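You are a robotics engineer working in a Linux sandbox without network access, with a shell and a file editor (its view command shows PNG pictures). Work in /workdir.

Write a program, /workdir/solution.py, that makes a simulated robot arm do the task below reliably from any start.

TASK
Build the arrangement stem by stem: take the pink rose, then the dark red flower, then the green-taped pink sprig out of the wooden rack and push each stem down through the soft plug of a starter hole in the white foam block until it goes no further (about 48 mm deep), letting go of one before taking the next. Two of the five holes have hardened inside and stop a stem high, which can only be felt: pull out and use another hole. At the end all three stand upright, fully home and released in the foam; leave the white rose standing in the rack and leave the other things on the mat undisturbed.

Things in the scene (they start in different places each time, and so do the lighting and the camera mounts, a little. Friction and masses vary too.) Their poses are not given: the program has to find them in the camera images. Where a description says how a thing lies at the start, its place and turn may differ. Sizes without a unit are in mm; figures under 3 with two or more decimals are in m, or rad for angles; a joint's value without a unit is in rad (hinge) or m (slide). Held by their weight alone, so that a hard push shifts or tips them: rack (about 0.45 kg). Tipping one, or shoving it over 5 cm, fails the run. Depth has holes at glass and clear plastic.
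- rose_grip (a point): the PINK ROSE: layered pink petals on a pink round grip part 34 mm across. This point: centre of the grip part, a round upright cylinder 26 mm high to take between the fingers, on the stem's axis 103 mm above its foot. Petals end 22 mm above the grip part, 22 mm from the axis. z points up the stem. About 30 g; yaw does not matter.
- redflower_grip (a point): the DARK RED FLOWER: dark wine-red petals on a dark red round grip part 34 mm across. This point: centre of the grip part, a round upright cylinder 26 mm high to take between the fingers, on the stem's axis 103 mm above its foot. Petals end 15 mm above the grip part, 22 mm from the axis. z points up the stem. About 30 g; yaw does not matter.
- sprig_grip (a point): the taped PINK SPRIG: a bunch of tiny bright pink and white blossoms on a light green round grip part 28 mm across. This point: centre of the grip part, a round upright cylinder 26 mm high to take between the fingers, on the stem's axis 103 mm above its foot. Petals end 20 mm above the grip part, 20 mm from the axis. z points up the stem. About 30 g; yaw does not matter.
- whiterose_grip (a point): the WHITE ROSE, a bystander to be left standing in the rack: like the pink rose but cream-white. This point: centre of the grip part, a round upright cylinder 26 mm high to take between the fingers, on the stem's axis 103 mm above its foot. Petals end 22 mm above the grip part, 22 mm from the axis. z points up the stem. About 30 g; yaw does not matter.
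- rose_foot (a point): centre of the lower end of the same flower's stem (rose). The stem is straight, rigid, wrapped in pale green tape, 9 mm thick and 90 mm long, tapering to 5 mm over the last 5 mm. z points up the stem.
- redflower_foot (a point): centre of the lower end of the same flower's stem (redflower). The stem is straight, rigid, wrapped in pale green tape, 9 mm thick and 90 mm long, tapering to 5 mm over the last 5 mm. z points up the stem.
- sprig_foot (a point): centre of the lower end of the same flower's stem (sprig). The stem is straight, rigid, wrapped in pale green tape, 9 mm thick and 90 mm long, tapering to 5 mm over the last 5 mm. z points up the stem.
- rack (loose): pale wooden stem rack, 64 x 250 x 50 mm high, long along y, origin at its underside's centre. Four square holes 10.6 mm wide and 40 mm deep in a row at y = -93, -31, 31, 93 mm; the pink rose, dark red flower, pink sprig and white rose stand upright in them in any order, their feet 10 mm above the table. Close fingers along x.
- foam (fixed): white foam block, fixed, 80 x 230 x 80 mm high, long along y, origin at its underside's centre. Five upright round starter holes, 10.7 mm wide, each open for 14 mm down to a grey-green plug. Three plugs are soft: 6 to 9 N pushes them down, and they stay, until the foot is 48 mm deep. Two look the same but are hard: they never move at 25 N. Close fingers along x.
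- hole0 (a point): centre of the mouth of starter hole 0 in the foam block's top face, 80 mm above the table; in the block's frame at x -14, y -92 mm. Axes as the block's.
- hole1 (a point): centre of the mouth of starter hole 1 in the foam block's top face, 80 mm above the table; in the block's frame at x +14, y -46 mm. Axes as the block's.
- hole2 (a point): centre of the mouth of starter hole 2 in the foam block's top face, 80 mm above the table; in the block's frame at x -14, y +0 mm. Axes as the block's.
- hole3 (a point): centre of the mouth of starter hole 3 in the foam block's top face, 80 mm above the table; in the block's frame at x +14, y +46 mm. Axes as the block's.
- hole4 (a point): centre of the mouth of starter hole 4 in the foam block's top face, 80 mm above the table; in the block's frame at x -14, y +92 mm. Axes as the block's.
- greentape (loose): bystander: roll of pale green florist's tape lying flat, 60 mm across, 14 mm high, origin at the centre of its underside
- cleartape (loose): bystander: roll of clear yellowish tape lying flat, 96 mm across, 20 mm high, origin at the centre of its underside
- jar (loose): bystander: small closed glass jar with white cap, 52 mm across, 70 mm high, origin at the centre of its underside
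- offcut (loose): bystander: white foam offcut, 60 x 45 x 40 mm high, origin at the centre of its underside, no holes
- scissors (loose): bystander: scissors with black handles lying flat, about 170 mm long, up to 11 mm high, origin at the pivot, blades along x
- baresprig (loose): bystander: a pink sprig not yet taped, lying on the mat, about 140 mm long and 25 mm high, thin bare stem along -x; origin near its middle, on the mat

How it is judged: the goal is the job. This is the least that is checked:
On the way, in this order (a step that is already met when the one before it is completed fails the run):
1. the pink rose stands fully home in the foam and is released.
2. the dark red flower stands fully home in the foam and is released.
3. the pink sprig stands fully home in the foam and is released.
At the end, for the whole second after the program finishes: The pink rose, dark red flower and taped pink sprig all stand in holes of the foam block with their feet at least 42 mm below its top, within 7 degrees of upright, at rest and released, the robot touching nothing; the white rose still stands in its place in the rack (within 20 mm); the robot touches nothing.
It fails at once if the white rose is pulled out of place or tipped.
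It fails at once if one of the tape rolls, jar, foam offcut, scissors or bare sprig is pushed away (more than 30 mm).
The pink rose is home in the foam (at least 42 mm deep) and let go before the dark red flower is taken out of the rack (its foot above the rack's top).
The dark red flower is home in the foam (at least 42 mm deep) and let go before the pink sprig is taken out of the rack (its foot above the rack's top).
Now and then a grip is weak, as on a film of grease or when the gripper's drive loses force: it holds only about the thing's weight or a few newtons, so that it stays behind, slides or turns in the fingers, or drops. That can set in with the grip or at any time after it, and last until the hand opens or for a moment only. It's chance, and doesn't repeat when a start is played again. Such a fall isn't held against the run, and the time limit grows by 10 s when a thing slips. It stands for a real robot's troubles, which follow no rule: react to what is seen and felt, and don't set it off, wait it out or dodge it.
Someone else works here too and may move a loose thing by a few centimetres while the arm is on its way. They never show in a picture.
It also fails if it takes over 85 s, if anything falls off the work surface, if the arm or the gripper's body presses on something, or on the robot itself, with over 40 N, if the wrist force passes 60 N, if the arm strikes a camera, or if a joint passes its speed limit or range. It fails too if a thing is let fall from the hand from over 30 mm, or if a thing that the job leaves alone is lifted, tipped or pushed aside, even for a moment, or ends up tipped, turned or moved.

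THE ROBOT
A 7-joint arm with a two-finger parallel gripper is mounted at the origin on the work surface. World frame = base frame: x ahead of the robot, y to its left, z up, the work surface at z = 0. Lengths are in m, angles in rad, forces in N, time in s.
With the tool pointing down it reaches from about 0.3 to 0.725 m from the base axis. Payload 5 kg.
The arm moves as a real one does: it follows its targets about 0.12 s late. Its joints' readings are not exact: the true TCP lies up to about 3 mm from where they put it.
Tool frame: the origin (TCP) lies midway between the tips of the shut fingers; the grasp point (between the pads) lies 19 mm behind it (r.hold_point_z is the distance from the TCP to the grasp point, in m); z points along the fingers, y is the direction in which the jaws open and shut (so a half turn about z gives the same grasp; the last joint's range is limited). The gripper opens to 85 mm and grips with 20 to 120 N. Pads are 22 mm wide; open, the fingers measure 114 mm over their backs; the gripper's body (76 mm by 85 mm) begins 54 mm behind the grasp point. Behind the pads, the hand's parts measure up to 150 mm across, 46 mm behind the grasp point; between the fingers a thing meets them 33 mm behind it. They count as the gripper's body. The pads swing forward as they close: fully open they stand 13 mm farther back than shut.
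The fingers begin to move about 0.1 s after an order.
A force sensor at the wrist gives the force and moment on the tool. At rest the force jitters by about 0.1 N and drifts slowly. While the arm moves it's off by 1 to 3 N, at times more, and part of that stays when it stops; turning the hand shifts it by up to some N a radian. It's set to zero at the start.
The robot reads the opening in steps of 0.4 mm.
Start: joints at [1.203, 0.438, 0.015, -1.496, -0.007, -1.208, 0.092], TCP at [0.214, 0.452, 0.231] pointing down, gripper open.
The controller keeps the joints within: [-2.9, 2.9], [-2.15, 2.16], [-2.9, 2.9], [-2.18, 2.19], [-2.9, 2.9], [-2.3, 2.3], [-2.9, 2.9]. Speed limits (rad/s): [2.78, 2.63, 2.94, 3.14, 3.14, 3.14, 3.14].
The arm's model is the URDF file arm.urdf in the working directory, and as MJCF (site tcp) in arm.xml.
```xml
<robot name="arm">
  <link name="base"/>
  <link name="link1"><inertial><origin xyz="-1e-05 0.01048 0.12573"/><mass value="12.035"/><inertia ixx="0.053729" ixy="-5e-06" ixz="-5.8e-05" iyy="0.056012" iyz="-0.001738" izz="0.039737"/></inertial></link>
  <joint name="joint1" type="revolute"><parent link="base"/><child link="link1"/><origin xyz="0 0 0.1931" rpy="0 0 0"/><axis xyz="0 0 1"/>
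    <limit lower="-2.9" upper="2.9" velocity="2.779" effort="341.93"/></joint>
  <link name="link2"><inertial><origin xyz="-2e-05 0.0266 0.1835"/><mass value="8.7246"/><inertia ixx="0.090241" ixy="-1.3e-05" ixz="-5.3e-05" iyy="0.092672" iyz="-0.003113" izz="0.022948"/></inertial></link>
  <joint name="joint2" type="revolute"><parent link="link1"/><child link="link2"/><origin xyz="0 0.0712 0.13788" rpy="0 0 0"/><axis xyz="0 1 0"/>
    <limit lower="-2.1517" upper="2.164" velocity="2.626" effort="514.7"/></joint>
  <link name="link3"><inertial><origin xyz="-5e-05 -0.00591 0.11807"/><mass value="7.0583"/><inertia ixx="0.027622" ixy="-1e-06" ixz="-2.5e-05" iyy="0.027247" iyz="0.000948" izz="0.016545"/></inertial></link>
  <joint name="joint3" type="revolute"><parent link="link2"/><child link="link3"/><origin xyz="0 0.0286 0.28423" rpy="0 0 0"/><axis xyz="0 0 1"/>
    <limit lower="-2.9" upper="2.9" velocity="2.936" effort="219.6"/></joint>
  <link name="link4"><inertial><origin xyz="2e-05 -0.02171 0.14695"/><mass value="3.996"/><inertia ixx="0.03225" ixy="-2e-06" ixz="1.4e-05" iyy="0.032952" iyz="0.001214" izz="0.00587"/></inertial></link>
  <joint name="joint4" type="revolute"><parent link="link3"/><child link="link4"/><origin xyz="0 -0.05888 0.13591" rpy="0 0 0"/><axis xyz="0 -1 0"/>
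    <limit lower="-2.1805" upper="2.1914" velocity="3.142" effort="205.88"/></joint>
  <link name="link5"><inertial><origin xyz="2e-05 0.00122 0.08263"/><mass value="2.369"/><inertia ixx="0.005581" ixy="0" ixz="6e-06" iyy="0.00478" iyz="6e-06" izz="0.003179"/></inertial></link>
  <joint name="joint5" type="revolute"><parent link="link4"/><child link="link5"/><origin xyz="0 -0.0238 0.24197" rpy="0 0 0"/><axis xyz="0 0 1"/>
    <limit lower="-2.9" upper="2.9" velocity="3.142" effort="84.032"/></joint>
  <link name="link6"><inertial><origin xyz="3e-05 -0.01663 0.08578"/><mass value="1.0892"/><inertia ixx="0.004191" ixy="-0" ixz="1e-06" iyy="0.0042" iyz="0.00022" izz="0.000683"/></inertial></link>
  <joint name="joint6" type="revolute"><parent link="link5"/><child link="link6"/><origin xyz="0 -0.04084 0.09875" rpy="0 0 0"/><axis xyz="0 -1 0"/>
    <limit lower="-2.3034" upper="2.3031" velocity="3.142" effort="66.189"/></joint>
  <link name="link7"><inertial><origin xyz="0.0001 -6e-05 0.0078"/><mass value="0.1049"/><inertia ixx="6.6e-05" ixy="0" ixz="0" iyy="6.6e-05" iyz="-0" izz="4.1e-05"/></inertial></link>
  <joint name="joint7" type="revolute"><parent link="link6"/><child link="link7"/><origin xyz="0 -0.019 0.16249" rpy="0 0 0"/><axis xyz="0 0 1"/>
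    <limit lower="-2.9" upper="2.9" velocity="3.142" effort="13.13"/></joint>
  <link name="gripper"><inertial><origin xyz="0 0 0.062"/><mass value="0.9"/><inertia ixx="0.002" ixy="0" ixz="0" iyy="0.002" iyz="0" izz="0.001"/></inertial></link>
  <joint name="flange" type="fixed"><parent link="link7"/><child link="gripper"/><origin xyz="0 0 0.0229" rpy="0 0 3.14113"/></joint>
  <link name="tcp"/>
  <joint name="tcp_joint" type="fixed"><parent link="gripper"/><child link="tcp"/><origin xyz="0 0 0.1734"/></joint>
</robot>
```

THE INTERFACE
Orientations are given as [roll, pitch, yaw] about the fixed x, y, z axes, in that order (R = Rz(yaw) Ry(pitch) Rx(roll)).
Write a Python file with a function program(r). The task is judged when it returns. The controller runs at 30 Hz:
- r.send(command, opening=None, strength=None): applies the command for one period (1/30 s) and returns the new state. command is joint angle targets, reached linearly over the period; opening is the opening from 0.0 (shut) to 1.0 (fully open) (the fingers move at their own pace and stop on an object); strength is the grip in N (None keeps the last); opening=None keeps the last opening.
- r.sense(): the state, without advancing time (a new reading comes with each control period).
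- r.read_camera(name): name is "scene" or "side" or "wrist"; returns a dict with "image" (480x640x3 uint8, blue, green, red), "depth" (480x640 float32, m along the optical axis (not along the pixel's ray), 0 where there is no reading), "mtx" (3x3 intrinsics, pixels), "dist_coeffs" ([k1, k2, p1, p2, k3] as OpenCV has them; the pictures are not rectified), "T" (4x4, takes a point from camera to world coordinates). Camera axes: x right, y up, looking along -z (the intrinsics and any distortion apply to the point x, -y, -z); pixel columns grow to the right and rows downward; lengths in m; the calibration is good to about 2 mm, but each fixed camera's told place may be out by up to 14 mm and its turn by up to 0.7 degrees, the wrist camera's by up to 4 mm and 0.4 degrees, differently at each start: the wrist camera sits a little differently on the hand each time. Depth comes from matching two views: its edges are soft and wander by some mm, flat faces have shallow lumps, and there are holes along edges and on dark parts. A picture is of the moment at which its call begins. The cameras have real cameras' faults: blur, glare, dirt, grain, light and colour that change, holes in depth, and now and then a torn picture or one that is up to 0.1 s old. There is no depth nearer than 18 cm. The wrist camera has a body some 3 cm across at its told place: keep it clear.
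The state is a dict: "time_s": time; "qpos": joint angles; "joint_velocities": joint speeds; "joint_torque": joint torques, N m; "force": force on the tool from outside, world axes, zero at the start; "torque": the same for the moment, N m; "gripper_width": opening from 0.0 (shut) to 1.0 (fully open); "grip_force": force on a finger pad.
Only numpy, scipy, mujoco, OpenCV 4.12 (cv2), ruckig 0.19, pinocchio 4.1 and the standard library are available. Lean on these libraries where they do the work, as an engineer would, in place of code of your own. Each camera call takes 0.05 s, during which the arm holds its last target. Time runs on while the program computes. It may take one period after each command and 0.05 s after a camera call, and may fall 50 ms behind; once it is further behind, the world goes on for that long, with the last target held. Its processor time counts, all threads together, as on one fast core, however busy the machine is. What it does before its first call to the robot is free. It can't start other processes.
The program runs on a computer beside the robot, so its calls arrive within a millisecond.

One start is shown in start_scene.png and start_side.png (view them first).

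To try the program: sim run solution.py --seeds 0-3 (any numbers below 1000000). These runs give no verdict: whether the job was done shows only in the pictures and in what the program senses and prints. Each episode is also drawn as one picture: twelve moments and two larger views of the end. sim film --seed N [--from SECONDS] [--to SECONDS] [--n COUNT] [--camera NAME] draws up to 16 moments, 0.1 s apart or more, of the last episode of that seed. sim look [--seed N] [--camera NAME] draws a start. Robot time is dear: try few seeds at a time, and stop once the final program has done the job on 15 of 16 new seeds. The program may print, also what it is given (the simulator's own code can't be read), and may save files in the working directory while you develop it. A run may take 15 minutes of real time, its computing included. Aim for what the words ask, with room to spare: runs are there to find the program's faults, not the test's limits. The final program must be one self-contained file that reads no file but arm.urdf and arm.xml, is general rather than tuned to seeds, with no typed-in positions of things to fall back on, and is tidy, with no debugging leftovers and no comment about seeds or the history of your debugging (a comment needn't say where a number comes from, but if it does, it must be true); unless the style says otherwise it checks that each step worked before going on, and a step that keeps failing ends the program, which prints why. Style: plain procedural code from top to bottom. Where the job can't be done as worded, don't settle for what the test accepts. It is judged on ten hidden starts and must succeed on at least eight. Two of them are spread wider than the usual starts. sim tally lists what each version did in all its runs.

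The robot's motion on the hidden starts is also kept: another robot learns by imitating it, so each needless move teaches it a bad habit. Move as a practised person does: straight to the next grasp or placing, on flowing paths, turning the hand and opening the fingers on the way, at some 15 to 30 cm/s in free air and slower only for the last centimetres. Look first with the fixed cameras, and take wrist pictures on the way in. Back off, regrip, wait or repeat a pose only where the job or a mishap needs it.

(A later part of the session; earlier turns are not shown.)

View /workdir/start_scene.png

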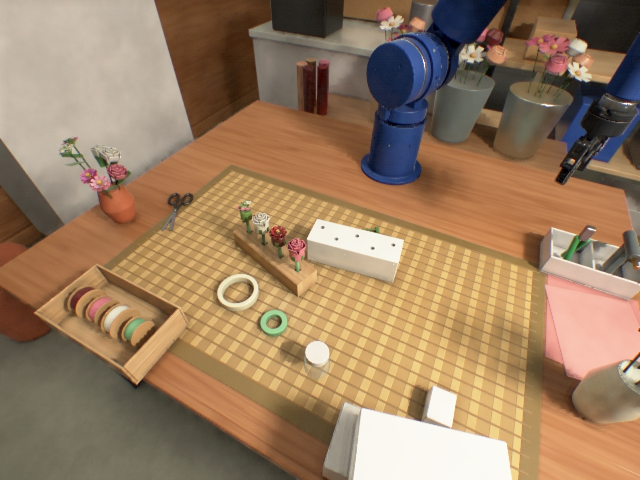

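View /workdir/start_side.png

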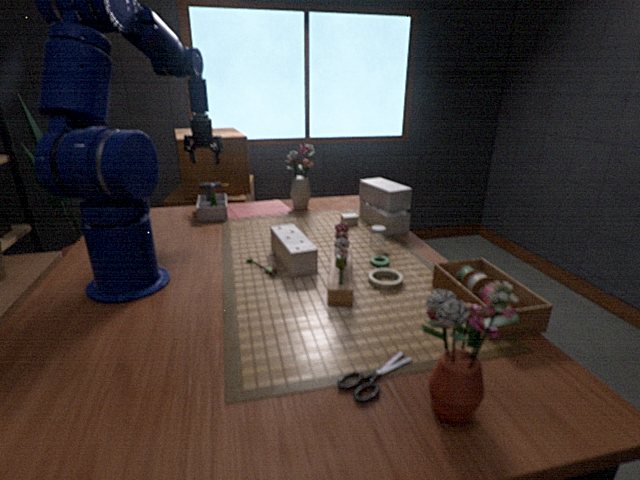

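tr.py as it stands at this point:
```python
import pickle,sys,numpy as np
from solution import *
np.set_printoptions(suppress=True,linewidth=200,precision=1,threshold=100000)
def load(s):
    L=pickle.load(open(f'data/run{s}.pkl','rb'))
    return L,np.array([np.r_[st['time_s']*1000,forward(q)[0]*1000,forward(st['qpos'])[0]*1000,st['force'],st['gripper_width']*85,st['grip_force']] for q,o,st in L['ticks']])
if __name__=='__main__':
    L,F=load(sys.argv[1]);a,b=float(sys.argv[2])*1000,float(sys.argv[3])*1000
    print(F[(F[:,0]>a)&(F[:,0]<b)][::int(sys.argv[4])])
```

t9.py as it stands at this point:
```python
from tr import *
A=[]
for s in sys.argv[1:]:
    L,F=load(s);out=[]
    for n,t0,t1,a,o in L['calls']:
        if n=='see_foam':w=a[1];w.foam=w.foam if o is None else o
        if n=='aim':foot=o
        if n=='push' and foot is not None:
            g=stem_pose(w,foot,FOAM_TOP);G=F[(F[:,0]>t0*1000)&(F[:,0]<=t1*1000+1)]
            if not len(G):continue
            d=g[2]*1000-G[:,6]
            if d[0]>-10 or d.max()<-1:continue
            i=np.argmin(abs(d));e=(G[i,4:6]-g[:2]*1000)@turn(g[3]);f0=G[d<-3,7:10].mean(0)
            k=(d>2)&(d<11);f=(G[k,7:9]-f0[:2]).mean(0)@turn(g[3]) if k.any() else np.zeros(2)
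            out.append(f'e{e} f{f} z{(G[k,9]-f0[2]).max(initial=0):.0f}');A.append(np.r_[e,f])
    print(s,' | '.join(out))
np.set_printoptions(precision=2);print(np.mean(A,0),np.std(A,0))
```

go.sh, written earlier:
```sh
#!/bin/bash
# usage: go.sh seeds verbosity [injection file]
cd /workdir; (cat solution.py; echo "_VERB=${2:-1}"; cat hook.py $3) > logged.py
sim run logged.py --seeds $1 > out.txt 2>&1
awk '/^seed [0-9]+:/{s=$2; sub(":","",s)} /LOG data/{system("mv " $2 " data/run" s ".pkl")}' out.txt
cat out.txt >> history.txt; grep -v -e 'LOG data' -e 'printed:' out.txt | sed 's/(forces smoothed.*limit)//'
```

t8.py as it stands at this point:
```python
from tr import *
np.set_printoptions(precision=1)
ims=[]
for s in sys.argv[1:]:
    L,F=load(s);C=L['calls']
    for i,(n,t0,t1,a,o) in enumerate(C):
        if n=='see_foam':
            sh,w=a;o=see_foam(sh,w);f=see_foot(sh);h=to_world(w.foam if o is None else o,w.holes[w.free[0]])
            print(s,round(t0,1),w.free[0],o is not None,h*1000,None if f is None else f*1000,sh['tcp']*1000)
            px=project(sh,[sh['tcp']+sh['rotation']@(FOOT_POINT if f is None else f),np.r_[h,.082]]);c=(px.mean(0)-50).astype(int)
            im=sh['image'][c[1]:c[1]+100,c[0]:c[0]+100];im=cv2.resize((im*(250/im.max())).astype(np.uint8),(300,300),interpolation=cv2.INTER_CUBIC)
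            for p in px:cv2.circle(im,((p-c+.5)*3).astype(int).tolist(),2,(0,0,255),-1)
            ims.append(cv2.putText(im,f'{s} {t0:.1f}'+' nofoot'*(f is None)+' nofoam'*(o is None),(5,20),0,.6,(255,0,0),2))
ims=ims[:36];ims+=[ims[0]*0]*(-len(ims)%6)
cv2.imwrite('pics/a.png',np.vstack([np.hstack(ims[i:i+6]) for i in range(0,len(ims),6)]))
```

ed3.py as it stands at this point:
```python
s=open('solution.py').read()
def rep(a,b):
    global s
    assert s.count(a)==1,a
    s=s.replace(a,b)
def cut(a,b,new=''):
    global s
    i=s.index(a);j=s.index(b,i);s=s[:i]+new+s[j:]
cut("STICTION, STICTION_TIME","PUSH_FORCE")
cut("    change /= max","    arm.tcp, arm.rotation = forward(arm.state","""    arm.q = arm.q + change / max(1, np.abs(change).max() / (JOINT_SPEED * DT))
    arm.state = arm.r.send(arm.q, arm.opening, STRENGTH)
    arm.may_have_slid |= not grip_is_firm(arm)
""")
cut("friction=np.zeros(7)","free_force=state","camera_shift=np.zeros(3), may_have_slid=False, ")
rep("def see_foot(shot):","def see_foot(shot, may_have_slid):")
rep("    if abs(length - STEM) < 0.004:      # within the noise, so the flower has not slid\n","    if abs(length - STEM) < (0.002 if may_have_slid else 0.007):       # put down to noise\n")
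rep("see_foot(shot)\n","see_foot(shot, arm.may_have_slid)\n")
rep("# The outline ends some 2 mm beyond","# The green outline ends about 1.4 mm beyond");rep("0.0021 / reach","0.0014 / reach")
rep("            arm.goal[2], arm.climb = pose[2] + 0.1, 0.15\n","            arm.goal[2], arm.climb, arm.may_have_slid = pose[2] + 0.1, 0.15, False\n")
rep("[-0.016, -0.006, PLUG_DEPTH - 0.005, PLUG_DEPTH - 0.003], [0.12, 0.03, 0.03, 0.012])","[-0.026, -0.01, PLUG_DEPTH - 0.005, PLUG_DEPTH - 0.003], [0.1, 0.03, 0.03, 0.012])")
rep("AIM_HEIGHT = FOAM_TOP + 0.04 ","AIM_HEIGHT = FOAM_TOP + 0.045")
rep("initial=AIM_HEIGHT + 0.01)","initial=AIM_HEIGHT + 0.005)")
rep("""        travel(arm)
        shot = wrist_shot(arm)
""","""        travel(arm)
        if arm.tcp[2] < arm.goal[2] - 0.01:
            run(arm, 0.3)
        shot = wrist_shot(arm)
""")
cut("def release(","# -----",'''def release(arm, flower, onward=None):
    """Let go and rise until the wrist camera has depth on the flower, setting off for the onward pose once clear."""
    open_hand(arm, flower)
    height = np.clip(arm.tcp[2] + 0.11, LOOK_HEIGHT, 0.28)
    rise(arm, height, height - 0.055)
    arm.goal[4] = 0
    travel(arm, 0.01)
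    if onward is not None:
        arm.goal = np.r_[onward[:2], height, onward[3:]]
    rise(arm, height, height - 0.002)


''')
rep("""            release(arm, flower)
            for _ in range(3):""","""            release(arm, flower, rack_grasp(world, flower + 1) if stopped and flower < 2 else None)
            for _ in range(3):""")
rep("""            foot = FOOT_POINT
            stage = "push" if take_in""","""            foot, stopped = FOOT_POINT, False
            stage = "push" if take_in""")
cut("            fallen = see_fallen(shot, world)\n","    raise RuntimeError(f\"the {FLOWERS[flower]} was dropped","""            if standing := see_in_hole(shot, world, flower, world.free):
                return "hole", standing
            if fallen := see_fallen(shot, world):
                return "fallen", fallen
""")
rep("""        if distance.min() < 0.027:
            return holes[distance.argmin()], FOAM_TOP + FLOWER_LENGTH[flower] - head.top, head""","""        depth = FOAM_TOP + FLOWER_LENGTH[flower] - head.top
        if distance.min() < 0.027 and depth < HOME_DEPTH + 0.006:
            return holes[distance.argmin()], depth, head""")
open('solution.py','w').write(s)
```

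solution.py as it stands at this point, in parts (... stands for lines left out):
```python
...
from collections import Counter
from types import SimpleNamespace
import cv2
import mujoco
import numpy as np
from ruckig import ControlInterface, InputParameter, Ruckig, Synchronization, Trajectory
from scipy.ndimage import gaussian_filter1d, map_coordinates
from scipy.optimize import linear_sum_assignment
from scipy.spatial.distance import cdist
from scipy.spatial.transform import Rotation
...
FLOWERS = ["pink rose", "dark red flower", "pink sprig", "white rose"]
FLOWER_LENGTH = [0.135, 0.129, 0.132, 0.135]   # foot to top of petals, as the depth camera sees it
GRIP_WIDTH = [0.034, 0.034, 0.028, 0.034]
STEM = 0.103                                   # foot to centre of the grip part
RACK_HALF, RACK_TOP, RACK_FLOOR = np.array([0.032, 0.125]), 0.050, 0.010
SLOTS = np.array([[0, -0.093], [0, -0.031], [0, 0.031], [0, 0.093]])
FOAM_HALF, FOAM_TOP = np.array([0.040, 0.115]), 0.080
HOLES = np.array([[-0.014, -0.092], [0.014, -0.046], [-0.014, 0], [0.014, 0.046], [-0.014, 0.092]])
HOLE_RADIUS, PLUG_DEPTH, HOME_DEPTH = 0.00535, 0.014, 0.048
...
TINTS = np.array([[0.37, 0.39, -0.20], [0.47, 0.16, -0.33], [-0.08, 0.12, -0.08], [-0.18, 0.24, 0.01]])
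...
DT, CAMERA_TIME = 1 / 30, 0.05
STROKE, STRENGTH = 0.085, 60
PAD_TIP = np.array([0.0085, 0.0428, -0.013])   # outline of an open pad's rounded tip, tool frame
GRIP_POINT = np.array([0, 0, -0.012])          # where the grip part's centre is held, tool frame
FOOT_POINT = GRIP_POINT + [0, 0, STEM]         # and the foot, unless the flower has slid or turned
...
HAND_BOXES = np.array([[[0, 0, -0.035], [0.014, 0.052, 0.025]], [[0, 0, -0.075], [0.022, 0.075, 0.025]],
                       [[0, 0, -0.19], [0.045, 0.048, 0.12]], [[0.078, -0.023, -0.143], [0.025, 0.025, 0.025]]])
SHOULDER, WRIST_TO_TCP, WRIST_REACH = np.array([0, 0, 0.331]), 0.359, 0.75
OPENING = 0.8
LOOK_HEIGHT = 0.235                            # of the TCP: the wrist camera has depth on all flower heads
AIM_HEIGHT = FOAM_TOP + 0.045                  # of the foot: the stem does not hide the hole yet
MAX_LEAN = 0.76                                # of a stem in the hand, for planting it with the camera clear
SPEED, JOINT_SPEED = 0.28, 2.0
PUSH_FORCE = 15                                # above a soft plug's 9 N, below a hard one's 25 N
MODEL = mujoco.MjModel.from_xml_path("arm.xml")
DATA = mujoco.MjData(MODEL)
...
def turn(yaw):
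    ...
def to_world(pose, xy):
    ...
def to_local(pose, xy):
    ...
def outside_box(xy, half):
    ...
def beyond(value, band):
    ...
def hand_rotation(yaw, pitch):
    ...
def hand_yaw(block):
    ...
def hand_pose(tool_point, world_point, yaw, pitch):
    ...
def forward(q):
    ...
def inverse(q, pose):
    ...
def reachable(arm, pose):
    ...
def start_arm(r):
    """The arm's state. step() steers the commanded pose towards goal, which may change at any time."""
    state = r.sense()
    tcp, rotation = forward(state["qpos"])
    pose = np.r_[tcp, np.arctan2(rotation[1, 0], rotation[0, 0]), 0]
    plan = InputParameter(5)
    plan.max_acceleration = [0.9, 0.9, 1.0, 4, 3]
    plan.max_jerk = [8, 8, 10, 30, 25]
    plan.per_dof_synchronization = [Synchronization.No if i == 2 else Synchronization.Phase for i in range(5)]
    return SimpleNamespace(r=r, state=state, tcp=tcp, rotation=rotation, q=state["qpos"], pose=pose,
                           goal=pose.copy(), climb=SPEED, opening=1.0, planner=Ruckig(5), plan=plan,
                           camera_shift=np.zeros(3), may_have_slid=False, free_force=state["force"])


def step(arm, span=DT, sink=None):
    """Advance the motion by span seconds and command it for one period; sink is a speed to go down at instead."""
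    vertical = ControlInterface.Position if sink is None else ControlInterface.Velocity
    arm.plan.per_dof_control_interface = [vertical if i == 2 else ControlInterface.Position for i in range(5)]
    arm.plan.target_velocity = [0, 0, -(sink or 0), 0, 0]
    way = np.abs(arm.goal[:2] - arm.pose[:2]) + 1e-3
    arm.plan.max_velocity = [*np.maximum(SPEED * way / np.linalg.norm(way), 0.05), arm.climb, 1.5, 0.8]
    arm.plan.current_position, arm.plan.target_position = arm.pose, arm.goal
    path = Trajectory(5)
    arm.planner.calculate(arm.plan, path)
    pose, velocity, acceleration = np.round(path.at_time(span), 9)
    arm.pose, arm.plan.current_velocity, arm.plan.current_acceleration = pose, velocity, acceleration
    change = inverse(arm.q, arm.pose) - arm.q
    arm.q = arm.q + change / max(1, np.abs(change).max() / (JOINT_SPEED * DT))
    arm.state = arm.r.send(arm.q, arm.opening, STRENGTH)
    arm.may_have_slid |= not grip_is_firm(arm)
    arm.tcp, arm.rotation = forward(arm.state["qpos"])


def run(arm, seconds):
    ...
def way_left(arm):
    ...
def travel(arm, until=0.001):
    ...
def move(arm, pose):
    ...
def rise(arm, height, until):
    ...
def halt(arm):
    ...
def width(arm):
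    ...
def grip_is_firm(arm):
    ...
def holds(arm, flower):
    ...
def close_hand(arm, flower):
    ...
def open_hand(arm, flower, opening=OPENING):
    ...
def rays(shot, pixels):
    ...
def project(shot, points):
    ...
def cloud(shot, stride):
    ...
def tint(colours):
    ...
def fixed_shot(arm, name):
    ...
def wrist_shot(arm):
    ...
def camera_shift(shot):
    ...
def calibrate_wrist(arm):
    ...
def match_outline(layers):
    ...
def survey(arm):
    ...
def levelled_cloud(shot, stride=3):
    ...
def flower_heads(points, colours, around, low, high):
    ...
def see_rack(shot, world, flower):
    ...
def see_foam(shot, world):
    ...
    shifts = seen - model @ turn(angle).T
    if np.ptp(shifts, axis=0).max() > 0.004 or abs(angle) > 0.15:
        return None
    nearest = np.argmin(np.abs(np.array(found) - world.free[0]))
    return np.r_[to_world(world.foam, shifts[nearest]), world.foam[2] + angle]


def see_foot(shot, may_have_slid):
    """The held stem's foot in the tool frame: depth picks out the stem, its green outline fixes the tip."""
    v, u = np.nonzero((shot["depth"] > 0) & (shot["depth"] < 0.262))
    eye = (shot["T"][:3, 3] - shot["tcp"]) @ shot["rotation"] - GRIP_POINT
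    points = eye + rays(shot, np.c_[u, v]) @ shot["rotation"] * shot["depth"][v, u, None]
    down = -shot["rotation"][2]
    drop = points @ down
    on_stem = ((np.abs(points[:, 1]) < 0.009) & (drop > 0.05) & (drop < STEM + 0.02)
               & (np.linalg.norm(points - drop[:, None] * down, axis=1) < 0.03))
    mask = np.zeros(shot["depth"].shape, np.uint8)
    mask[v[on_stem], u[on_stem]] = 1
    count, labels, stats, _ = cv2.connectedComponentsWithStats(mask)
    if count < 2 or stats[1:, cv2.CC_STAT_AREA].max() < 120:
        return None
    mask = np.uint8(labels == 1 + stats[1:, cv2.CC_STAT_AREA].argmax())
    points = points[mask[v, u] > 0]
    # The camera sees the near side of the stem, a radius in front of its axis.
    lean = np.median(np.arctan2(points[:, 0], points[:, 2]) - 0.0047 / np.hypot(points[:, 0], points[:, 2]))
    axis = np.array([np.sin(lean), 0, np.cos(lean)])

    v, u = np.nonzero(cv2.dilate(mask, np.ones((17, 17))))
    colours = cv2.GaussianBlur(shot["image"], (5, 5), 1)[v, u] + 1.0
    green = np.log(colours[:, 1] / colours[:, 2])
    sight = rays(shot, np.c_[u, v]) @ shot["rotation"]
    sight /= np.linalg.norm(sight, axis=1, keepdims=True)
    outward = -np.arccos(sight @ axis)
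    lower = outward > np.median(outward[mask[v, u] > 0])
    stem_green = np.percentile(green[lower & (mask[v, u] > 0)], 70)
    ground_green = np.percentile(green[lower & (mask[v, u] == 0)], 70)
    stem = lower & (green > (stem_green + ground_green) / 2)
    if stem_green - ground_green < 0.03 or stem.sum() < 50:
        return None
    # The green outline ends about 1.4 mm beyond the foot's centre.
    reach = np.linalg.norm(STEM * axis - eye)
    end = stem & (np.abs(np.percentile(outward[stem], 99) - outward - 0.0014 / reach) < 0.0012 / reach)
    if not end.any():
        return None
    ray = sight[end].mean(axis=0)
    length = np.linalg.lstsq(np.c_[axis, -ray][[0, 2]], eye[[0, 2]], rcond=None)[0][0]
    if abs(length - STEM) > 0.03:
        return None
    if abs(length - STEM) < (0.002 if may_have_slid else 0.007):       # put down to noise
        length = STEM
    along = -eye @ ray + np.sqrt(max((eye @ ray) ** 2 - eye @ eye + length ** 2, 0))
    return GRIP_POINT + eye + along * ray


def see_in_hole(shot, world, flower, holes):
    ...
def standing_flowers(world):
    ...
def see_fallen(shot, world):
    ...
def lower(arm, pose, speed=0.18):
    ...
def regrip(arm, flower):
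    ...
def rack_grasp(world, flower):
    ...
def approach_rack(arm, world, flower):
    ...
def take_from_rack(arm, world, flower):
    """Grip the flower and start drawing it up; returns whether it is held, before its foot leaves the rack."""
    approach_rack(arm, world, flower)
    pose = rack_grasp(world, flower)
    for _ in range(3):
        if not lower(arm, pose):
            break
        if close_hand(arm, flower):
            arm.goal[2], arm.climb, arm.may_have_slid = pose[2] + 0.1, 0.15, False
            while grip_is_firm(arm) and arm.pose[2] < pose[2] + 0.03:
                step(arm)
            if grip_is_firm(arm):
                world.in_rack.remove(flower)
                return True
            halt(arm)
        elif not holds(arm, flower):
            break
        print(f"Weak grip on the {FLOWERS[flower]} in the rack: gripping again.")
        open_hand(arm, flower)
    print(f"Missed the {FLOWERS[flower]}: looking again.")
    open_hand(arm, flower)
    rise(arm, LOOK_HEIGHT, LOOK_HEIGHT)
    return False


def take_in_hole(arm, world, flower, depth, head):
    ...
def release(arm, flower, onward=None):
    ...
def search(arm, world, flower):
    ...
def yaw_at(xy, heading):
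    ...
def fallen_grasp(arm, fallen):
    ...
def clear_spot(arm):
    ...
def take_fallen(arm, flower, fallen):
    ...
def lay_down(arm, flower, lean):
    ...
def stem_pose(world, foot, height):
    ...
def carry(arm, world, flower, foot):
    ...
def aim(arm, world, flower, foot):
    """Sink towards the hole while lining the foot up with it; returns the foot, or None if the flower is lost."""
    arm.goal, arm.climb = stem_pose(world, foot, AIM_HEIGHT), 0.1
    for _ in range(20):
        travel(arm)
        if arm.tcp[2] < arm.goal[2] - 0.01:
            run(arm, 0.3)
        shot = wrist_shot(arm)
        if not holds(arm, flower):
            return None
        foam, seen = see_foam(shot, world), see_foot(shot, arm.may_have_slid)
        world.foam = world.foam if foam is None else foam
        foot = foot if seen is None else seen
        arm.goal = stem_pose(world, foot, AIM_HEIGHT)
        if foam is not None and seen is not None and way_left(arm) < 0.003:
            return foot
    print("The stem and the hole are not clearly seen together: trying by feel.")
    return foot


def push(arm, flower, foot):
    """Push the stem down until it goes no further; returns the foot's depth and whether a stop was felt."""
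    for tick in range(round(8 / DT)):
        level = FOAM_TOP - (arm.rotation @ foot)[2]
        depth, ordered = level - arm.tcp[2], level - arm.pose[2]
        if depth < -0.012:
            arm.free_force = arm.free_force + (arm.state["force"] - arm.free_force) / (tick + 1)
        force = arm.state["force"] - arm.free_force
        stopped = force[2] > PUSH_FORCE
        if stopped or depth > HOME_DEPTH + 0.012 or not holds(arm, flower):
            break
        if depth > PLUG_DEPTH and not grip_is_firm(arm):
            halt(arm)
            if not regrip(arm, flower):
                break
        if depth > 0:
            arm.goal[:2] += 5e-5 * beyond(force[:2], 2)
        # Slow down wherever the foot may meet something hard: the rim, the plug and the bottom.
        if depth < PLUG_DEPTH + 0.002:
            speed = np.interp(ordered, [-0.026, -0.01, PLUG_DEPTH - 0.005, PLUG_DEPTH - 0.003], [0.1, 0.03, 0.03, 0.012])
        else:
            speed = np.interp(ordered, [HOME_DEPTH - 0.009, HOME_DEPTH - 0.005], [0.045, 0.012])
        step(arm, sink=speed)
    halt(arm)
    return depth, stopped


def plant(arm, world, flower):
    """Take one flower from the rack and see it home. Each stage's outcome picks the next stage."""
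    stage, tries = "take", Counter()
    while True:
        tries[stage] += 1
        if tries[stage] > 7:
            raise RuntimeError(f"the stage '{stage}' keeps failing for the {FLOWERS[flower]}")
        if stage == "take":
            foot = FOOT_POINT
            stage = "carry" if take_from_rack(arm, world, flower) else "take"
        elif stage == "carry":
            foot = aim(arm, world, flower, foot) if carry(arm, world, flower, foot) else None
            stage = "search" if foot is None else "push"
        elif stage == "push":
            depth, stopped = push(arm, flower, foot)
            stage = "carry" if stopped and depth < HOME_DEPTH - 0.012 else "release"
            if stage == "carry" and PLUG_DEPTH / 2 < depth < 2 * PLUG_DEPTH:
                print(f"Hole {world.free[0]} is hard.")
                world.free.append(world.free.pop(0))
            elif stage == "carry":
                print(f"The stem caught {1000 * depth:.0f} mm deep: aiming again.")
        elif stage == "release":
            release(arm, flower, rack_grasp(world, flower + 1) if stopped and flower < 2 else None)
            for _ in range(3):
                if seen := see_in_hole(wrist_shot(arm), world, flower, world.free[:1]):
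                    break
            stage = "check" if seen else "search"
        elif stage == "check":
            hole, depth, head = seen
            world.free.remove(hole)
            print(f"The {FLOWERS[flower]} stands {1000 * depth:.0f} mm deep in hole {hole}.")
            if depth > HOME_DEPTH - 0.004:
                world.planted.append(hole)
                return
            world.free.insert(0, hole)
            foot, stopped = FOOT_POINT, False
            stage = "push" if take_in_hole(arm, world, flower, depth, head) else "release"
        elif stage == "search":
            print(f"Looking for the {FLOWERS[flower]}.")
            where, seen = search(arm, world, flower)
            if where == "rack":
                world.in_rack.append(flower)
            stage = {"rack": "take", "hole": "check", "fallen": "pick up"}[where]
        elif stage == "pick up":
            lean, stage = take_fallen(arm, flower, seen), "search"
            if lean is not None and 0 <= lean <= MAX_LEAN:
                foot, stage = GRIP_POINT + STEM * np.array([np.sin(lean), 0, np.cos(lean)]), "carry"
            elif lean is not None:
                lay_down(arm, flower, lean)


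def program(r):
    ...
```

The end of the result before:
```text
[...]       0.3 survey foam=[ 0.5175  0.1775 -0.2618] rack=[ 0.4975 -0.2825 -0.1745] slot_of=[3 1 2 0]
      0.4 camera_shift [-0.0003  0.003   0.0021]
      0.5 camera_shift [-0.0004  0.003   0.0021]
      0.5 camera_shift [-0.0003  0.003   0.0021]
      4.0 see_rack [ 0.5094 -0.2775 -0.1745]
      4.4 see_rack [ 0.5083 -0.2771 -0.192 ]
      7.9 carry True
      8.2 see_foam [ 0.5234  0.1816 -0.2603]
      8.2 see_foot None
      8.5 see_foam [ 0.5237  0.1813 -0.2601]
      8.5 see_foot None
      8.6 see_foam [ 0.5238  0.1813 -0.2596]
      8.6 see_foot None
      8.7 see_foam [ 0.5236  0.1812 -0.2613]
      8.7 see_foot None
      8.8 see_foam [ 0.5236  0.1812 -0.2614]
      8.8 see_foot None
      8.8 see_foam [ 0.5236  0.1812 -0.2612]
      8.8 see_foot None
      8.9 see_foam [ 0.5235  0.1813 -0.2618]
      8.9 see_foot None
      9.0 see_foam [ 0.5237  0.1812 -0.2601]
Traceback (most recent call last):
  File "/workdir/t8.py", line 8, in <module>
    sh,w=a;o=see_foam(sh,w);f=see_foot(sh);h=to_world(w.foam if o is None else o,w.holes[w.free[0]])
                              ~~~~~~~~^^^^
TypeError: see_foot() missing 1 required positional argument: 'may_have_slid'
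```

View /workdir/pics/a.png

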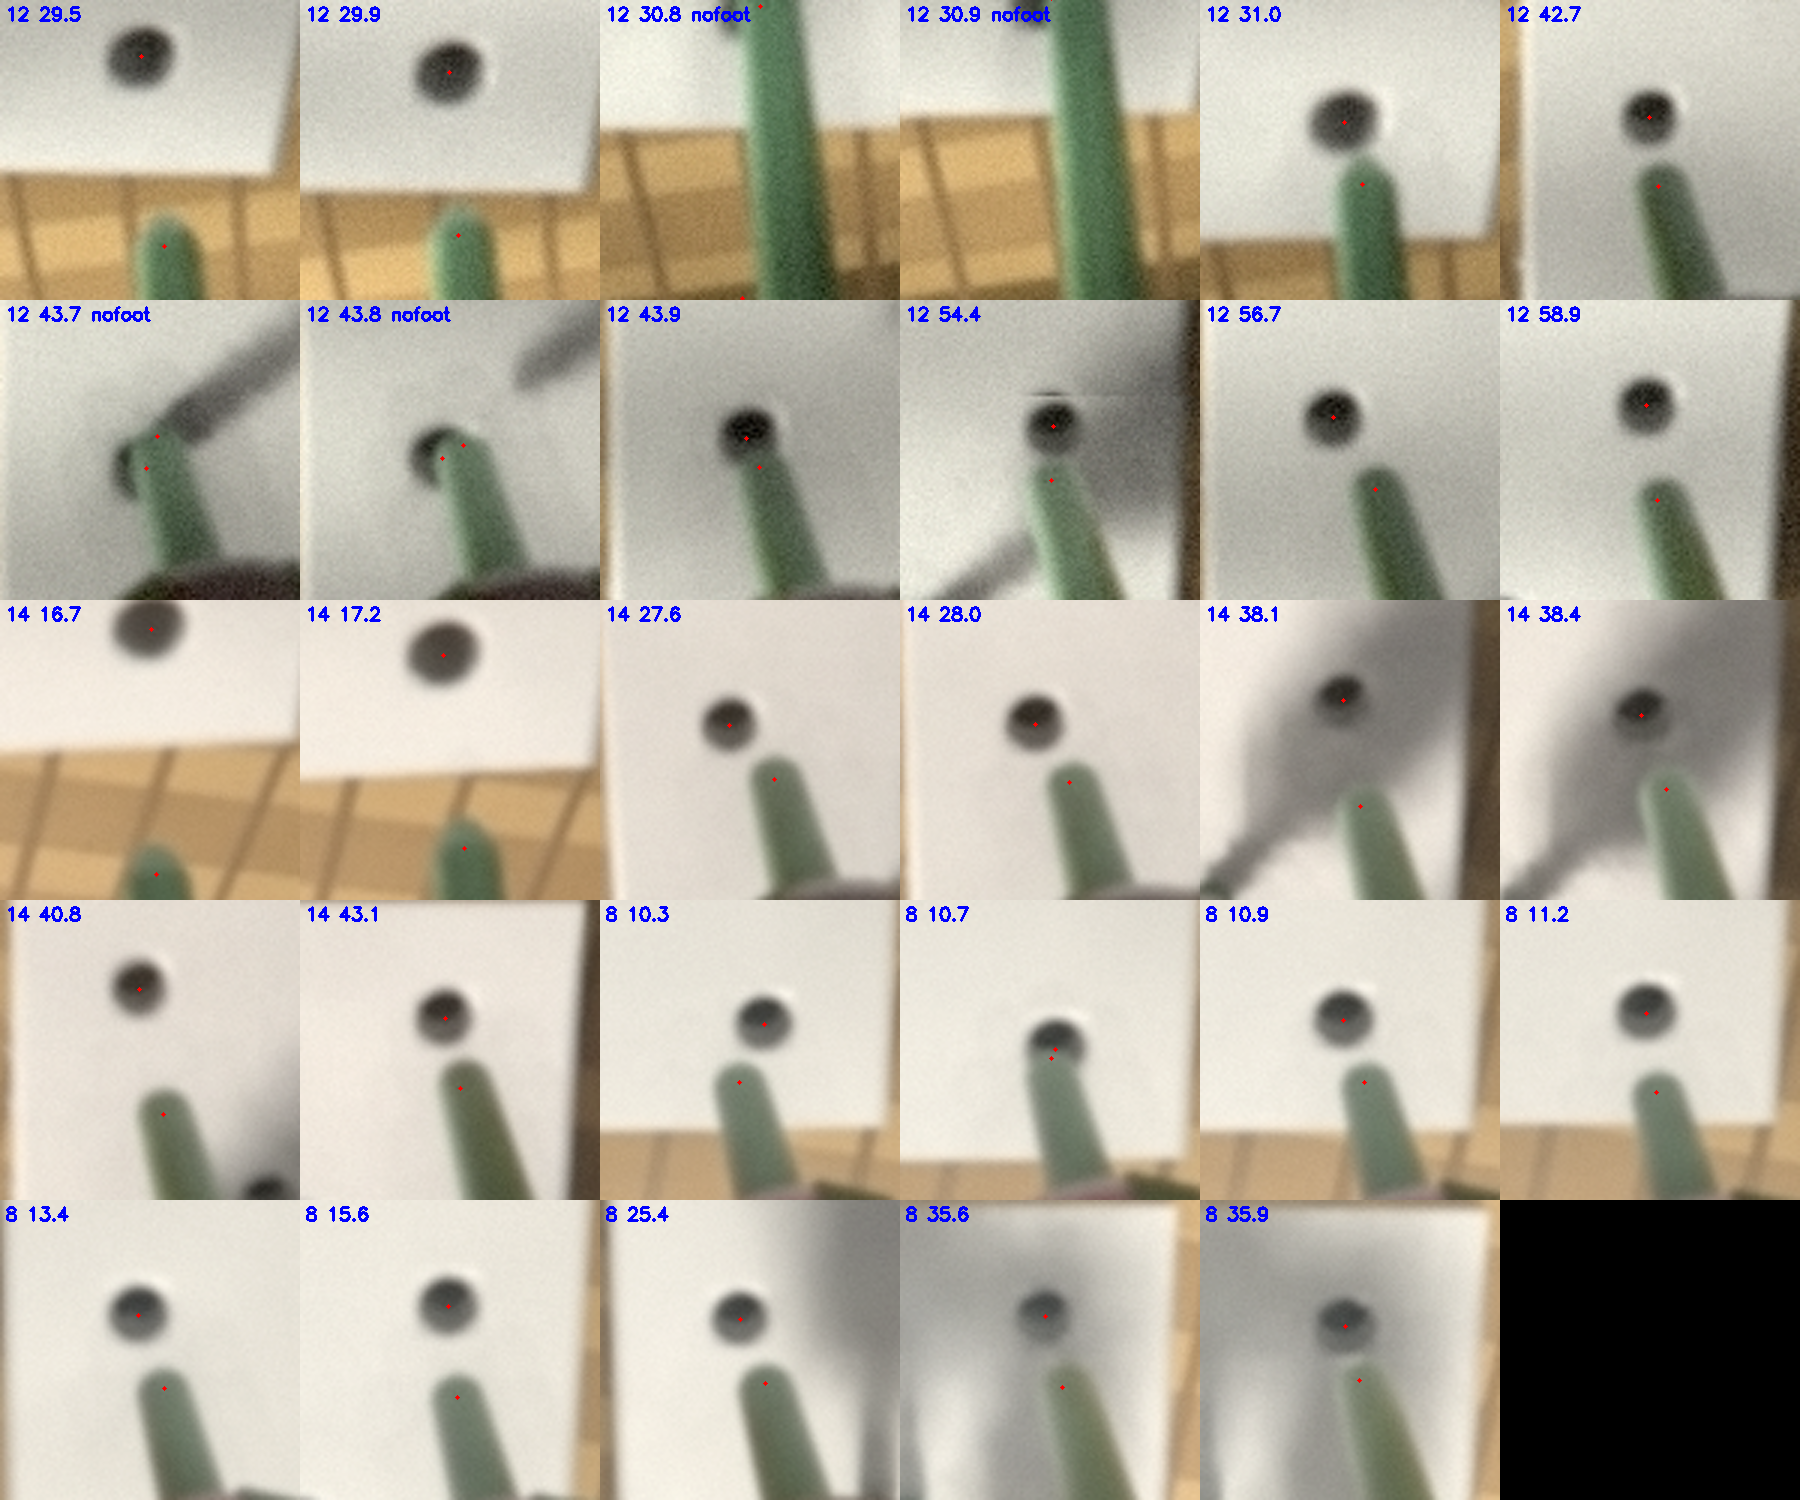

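```bash
cd /workdir; sed -i 's/see_foot(sh)/see_foot(sh,False)/' t8.py; python - <<'E'
from tr import *
C=[a[0] for n,_,_,a,o in load(15)[0]['calls'] if n=='see_foot']
cv2.imwrite('pics/a.png',np.vstack([np.hstack([c['image'],cv2.applyColorMap(np.clip((c['depth']-.17)*1200,0,255).astype(np.uint8),cv2.COLORMAP_TURBO)]) for c in (C[0],C[5])]))
E
```

View /workdir/pics/a.png

View /workdir/pics/part_1_16.png

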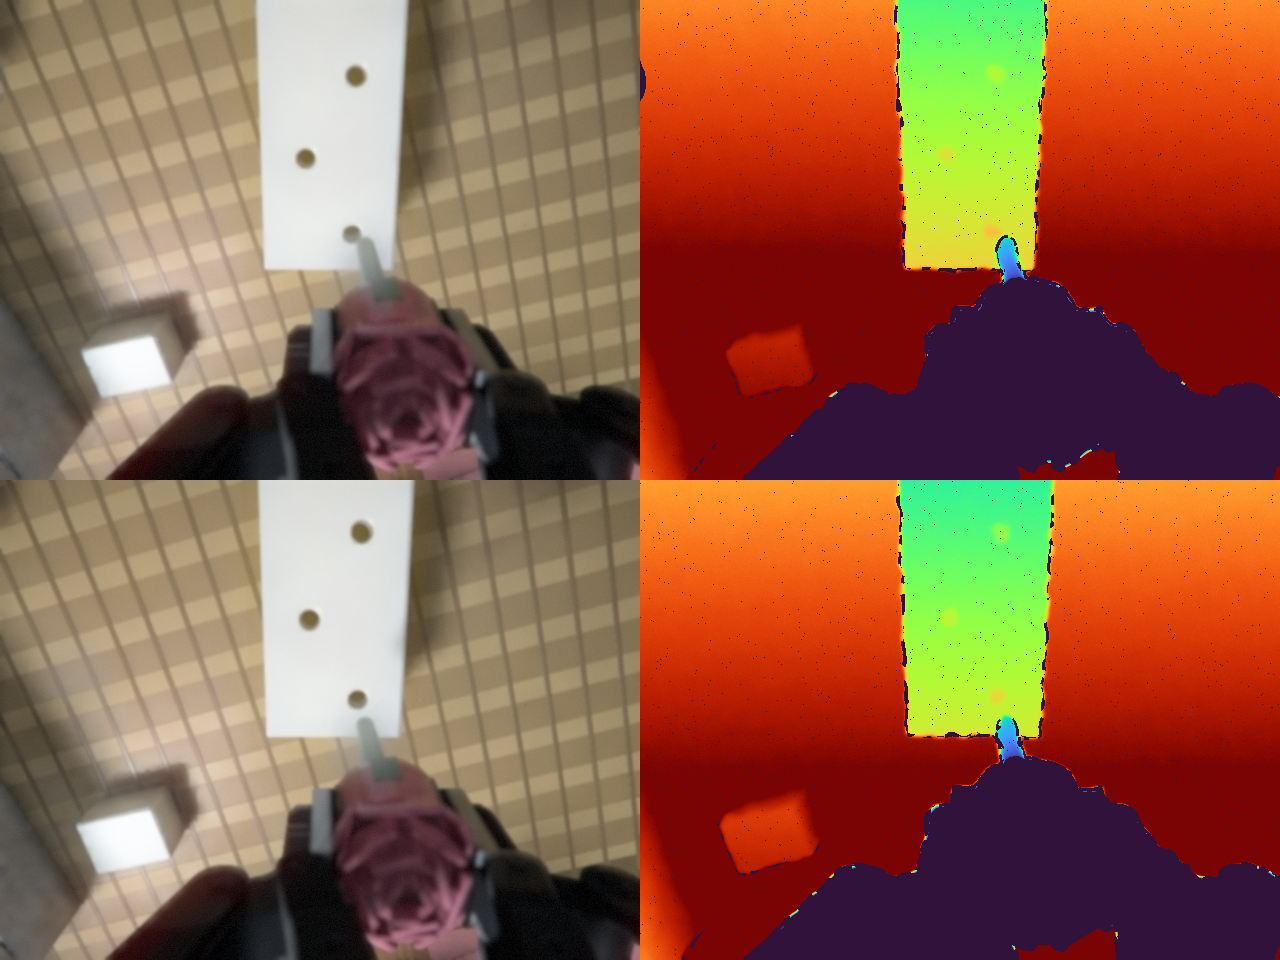

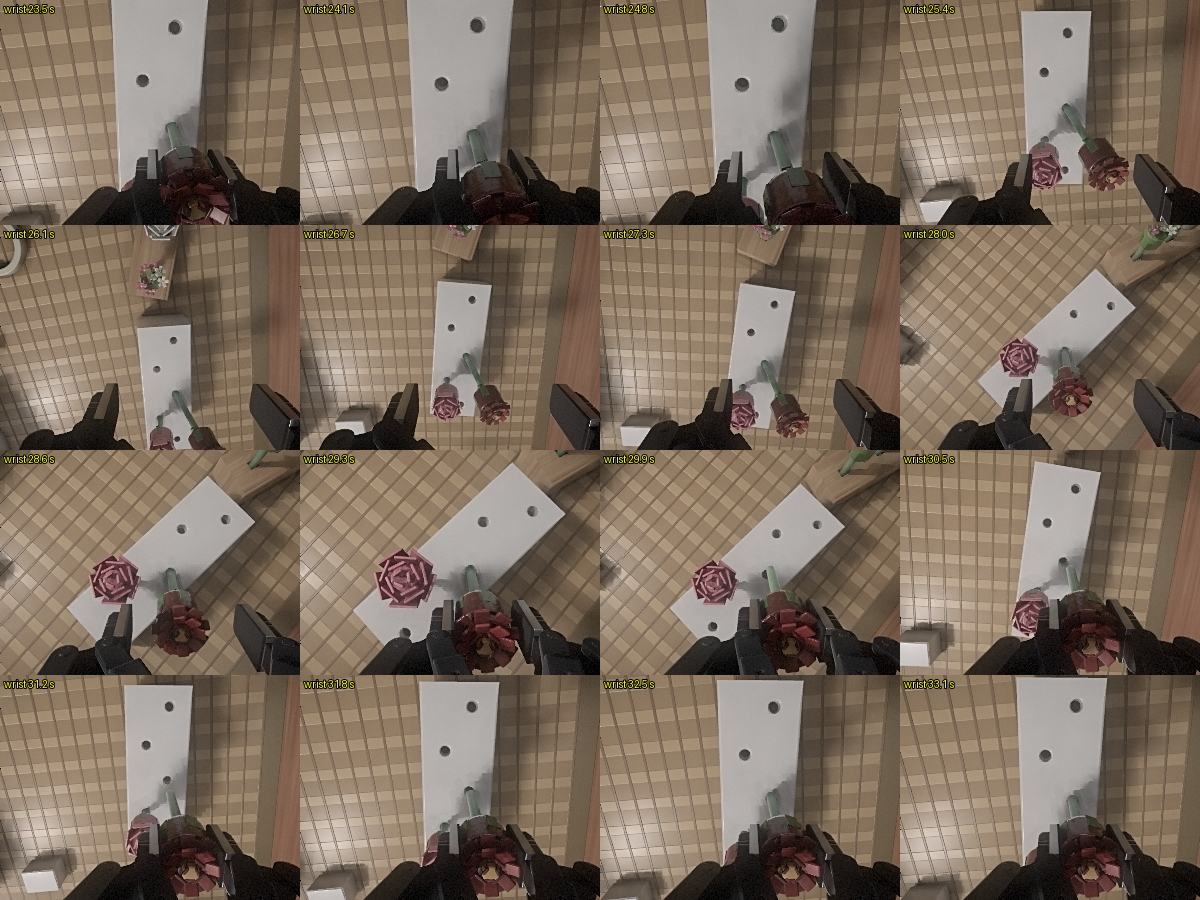

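```bash
cd /workdir; cat > ed4.py <<'E'
exec(open('ed3.py').read().split('cut("STICTION')[0])
rep("    arm.may_have_slid |= not grip_is_firm(arm)\n","    if not grip_is_firm(arm):\n        arm.stem_length = None      # whatever is held may slide\n")
rep("may_have_slid=False","stem_length=None")
rep("def see_foot(shot, may_have_slid):","def see_foot(shot, known_length):")
cut("    if abs(length - STEM) < (0.002","    along = -eye","    if known_length and abs(length - known_length) < 0.009:\n        length = known_length\n")
rep("arm.may_have_slid)\n","arm.stem_length)\n")
rep("arm.may_have_slid = pose[2] + 0.1, 0.15, False","arm.stem_length = pose[2] + 0.1, 0.15, STEM")
rep("""    if stem_green - ground_green < 0.03 or stem.sum() < 50:
        return None
    # The green outline ends about 1.4 mm beyond the foot's centre.
""","""    overhang = 0.0014               # of the outline beyond the foot's centre
    if stem_green - ground_green < 0.05 or stem.sum() < 50:
        stem, overhang = mask[v, u] > 0, 0.0016     # the colour is washed out: use the outline in depth
""")
rep("0.0014 / reach","overhang / reach")
rep("""    for _ in range(20):
        travel(arm)
        if arm.tcp""","""    for _ in range(8):
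        travel(arm)
        if arm.tcp""")
rep("""    for tick in range(round(8 / DT)):
""","""    contact = PLUG_DEPTH
    for tick in range(round(9 / DT)):
""")
cut("        # Slow down wherever","        step(arm, sink","""        if force[2] < 2.5:
            contact = depth
        # Go slowly wherever the foot may meet something hard, and faster only while a plug is felt to give.
        if arm.stem_length is None:
            speed = np.interp(ordered, [-0.03, -0.015], [0.08, 0.018])
        elif depth > max(contact, PLUG_DEPTH) + 0.002:
            speed = np.interp(ordered - min(contact - PLUG_DEPTH, 0) - HOME_DEPTH, [-0.008, -0.004], [0.04, 0.012])
        else:
            speed = np.interp(ordered - PLUG_DEPTH, [-0.04, -0.024, -0.005, -0.003], [0.1, 0.03, 0.03, 0.012])
""")
rep("""                print(f"The stem caught {1000 * depth:.0f} mm deep: aiming again.")
""","""                print(f"The stem caught {1000 * depth:.0f} mm deep: aiming again.")
                if depth < PLUG_DEPTH / 2 and arm.stem_length is None:
                    arm.stem_length = np.linalg.norm(foot - GRIP_POINT) - depth     # the foot is on the foam's top
""")
open('solution.py','w').write(s)
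E
python ed4.py; python - <<'E'
from tr import *
g={};exec(open('solution.py').read().replace("ground_green < 0.05","ground_green < 9"),g)
D=[]
for s in list(range(3,11))+[12,14,15,16,17]:
    for n,_,_,a,o in load(s)[0]['calls']:
        if n=='see_foot':
            x,y=see_foot(a[0],STEM),g['see_foot'](a[0],STEM)
            if s==15:print(None if x is None else x*1000,end='')
            elif x is not None and y is not None:D.append((y-x)*1000)
print();print(len(D),np.median(D,0),np.percentile(np.abs(D),90,axis=0))
E
./go.sh 18-23 1;python t9.py 18 19 20 21 22 23
```

```text
[ 0.4  1.2 91. ][ 1.1  1.1 91. ][ 0.5  1.3 91. ][ 0.8  1.  91. ][ 2.   1.3 91. ][ 1.7  1.2 91. ][ 2.1  0.1 91. ][ 1.   0.7 91. ][ 1.   0.5 91. ][ 0.9 -0.1 91. ][ 1.   1.4 91. ][ 1.2  0.7 91. ][ 1.1  0.9 91. ][ 1.3  1.1 91. ][ 1.2  0.8 91. ][ 1.5  1.3 91. ]
77 [ 0.   0.1 -0. ] [1.  0.8 0. ]
seed 18: ran (39.28 s, 0.29 s of it while the program computed)
  peaks : {'wrist_N': 27.2, 'joint_speed': 0.34}
      0.3 survey foam=[ 0.4475  0.2375 -0.2618] rack=[ 0.5875 -0.1725  0.4363] slot_of=[2 1 3 0]
      8.8 aim [ 0.0018 -0.0001  0.0932]
    Weak grip on the pink rose: gripping again.
     11.5 regrip True
     13.8 push 0.0499 True
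    The pink rose stands 48 mm deep in hole 4.
     21.6 aim [-0.0014  0.0006  0.091 ]
     24.6 push 0.0490 True
    The dark red flower stands 48 mm deep in hole 3.
     31.0 aim [-0.0006 -0.0008  0.091 ]
     32.6 push 0.0150 True
    Hole 2 is hard.
     33.5 aim [-0.0009 -0.0008  0.091 ]
     36.7 push 0.0492 True
    The pink sprig stands 47 mm deep in hole 1.
    All three flowers are home.
seed 19: ran (41.77 s, 0.58 s of it while the program computed)
  peaks : {'wrist_N': 22.1, 'joint_speed': 0.34}
      0.6 survey foam=[ 0.6075  0.2175 -0.2618] rack=[ 0.5825 -0.2625  0.    ] slot_of=[3 2 1 0]
      8.6 aim [ 0.0016 -0.0002  0.091 ]
     11.7 push 0.0491 True
    The pink rose stands 49 mm deep in hole 4.
    Weak grip on the dark red flower in the rack: gripping again.
    Weak grip on the dark red flower in the rack: gripping again.
     21.0 aim [0.0001 0.0039 0.0909]
     22.4 push 0.0114 True
    Hole 3 is hard.
     23.2 aim [-0.0004  0.003   0.0909]
     26.2 push 0.0455 True
    The dark red flower stands 49 mm deep in hole 2.
     33.7 aim [0.0017 0.0006 0.091 ]
     35.2 push 0.0125 True
    Hole 1 is hard.
     36.1 aim [0.0012 0.     0.091 ]
     39.2 push 0.0467 True
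    The pink sprig stands 48 mm deep in hole 0.
    All three flowers are home.
seed 20: ran (40.58 s, 0.37 s of it while the program computed)
  peaks : {'wrist_N': 22.19, 'joint_speed': 0.57}
      0.4 survey foam=[0.5125 0.2325 0.    ] rack=[ 0.6575 -0.2375  0.1745] slot_of=[1 2 3 0]
     10.1 aim [0.0027 0.0003 0.091 ]
     11.7 push 0.0146 True
    Hole 4 is hard.
     12.6 aim [0.0014 0.0008 0.091 ]
     14.3 push 0.0146 True
    Hole 3 is hard.
     15.2 aim [0.0017 0.0005 0.091 ]
     18.3 push 0.0487 True
    The pink rose stands 49 mm deep in hole 2.
     25.5 aim [-0.0012  0.0008  0.091 ]
     28.6 push 0.0488 True
    The dark red flower stands 48 mm deep in hole 1.
     34.9 aim [-0.0015 -0.0012  0.091 ]
     38.0 push 0.0486 True
    The pink sprig stands 48 mm deep in hole 0.
    All three flowers are home.
seed 21: ran (39.48 s, 0.37 s of it while the program computed)
  peaks : {'wrist_N': 19.29, 'joint_speed': 0.36}
      0.4 survey foam=[ 0.6175  0.2025 -0.2618] rack=[ 0.6375 -0.1475 -0.2618] slot_of=[1 2 3 0]
      8.7 aim [ 0.0011 -0.0006  0.091 ]
     11.8 push 0.0493 True
    The pink rose stands 49 mm deep in hole 4.
     18.1 aim [-0.      0.0001  0.091 ]
     20.1 push 0.0151 True
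    Hole 3 is hard.
     20.9 aim [-0.0008 -0.0011  0.091 ]
     22.7 push 0.0151 True
    Hole 2 is hard.
     23.6 aim [-0.     -0.0009  0.091 ]
     26.8 push 0.0492 True
    The dark red flower stands 49 mm deep in hole 1.
     32.2 aim [-0.0052  0.0018  0.1027]
     36.9 push 0.0603 False
    The pink sprig stands 48 mm deep in hole 0.
    All three flowers are home.
seed 22: ran (39.25 s, 0.42 s of it while the program computed)
  peaks : {'wrist_N': 23.23, 'joint_speed': 0.28}
      0.5 survey foam=[0.4975 0.1975 0.0873] rack=[ 0.5625 -0.1175  0.4363] slot_of=[0 3 1 2]
      9.4 aim [0.0011 0.0005 0.091 ]
     12.5 push 0.0484 True
    The pink rose stands 48 mm deep in hole 4.
     18.4 aim [ 0.0018 -0.0009  0.091 ]
     21.5 push 0.0492 True
    The dark red flower stands 48 mm deep in hole 3.
     28.3 aim [-0.     -0.0003  0.091 ]
     29.9 push 0.0152 True
    Hole 2 is hard.
     30.8 aim [-0.0001 -0.0001  0.091 ]
     32.6 push 0.0153 True
    Hole 1 is hard.
     33.5 aim [-0.0001 -0.0007  0.091 ]
     36.6 push 0.0494 True
    The pink sprig stands 47 mm deep in hole 0.
    All three flowers are home.
seed 23: ran (39.2 s, 0.27 s of it while the program computed)
  peaks : {'wrist_N': 22.45, 'joint_speed': 0.28}
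      0.3 survey foam=[ 0.5125  0.1625 -0.2618] rack=[ 0.5375 -0.2975 -0.2618] slot_of=[1 3 0 2]
      9.6 aim [0.001  0.0004 0.091 ]
     11.3 push 0.0145 True
    Hole 4 is hard.
     12.2 aim [0.0012 0.0004 0.091 ]
     15.3 push 0.0486 True
    The pink rose stands 48 mm deep in hole 3.
     21.7 aim [-0.0002 -0.0007  0.091 ]
     24.8 push 0.0493 True
    The dark red flower stands 48 mm deep in hole 2.
    Weak grip on the pink sprig in the rack: gripping again.
     33.5 aim [0.0008 0.0033 0.0909]
     36.6 push 0.0477 True
    The pink sprig stands 48 mm deep in hole 1.
    All three flowers are home.
seed 18 drawn, picture: /workdir/pics/film_33_18.png
seed 19 drawn, picture: /workdir/pics/film_33_19.png
seed 20 drawn, picture: /workdir/pics/film_33_20.png
seed 21 drawn, picture: /workdir/pics/film_33_21.png
seed 22 drawn, picture: /workdir/pics/film_33_22.png
seed 23 drawn, picture: /workdir/pics/film_33_23.png
6 run
18 e[0.4 0.4] f[-0.1  0.1] z0 | e[0.3 0.6] f[-1.5 -1. ] z4 | e[-0.2  0.1] f[-0.6  0. ] z1 | e[0.7 0.7] f[-0.6 -0.5] z3
19 e[-0.5  0.2] f[-0.3  0.3] z1 | e[-0.2 -0. ] f[-0.2  0. ] z1 | e[0.2 0.4] f[-0.3  0.1] z0 | e[-0.4  0. ] f[0.  0.1] z0 | e[-0.   0.3] f[-0.1  0.1] z1
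20 e[-0.   0.2] f[-0.3 -0.3] z1 | e[-0.2  0.2] f[0.  0.1] z0 | e[0.3 0.5] f[ 0.4 -0.1] z1 | e[0.3 0.3] f[0.3 0.3] z0 | e[0.2 0.3] f[-0.3  0.1] z0
21 e[-0.5 -0.2] f[0.  0.1] z0 | e[-0.7  0.4] f[-0.1  0.3] z0 | e[0.1 0.3] f[0.1 0. ] z0 | e[-0.1  0.1] f[-0.  -0.1] z1 | e[-0.2  0.2] f[-0.1 -0.2] z0
22 e[-0.1  0.3] f[-0.3 -0.2] z0 | e[-0.3  0.1] f[-0.3 -0.2] z1 | e[0.1 0.4] f[-0.5  0.1] z2 | e[0.8 0.2] f[-1.  0.] z2 | e[-1.   0.3] f[-0.6  0.1] z0
23 e[0.  0.3] f[ 0.1 -0.1] z1 | e[-0.2  0.2] f[-0.2 -0.3] z0 | e[1.1 0.8] f[-1.2 -0.1] z2 | e[-0.3  0.2] f[ 0.2 -0.1] z1
[-0.01  0.28 -0.27 -0.04] [0.43 0.2  0.42 0.27]
```

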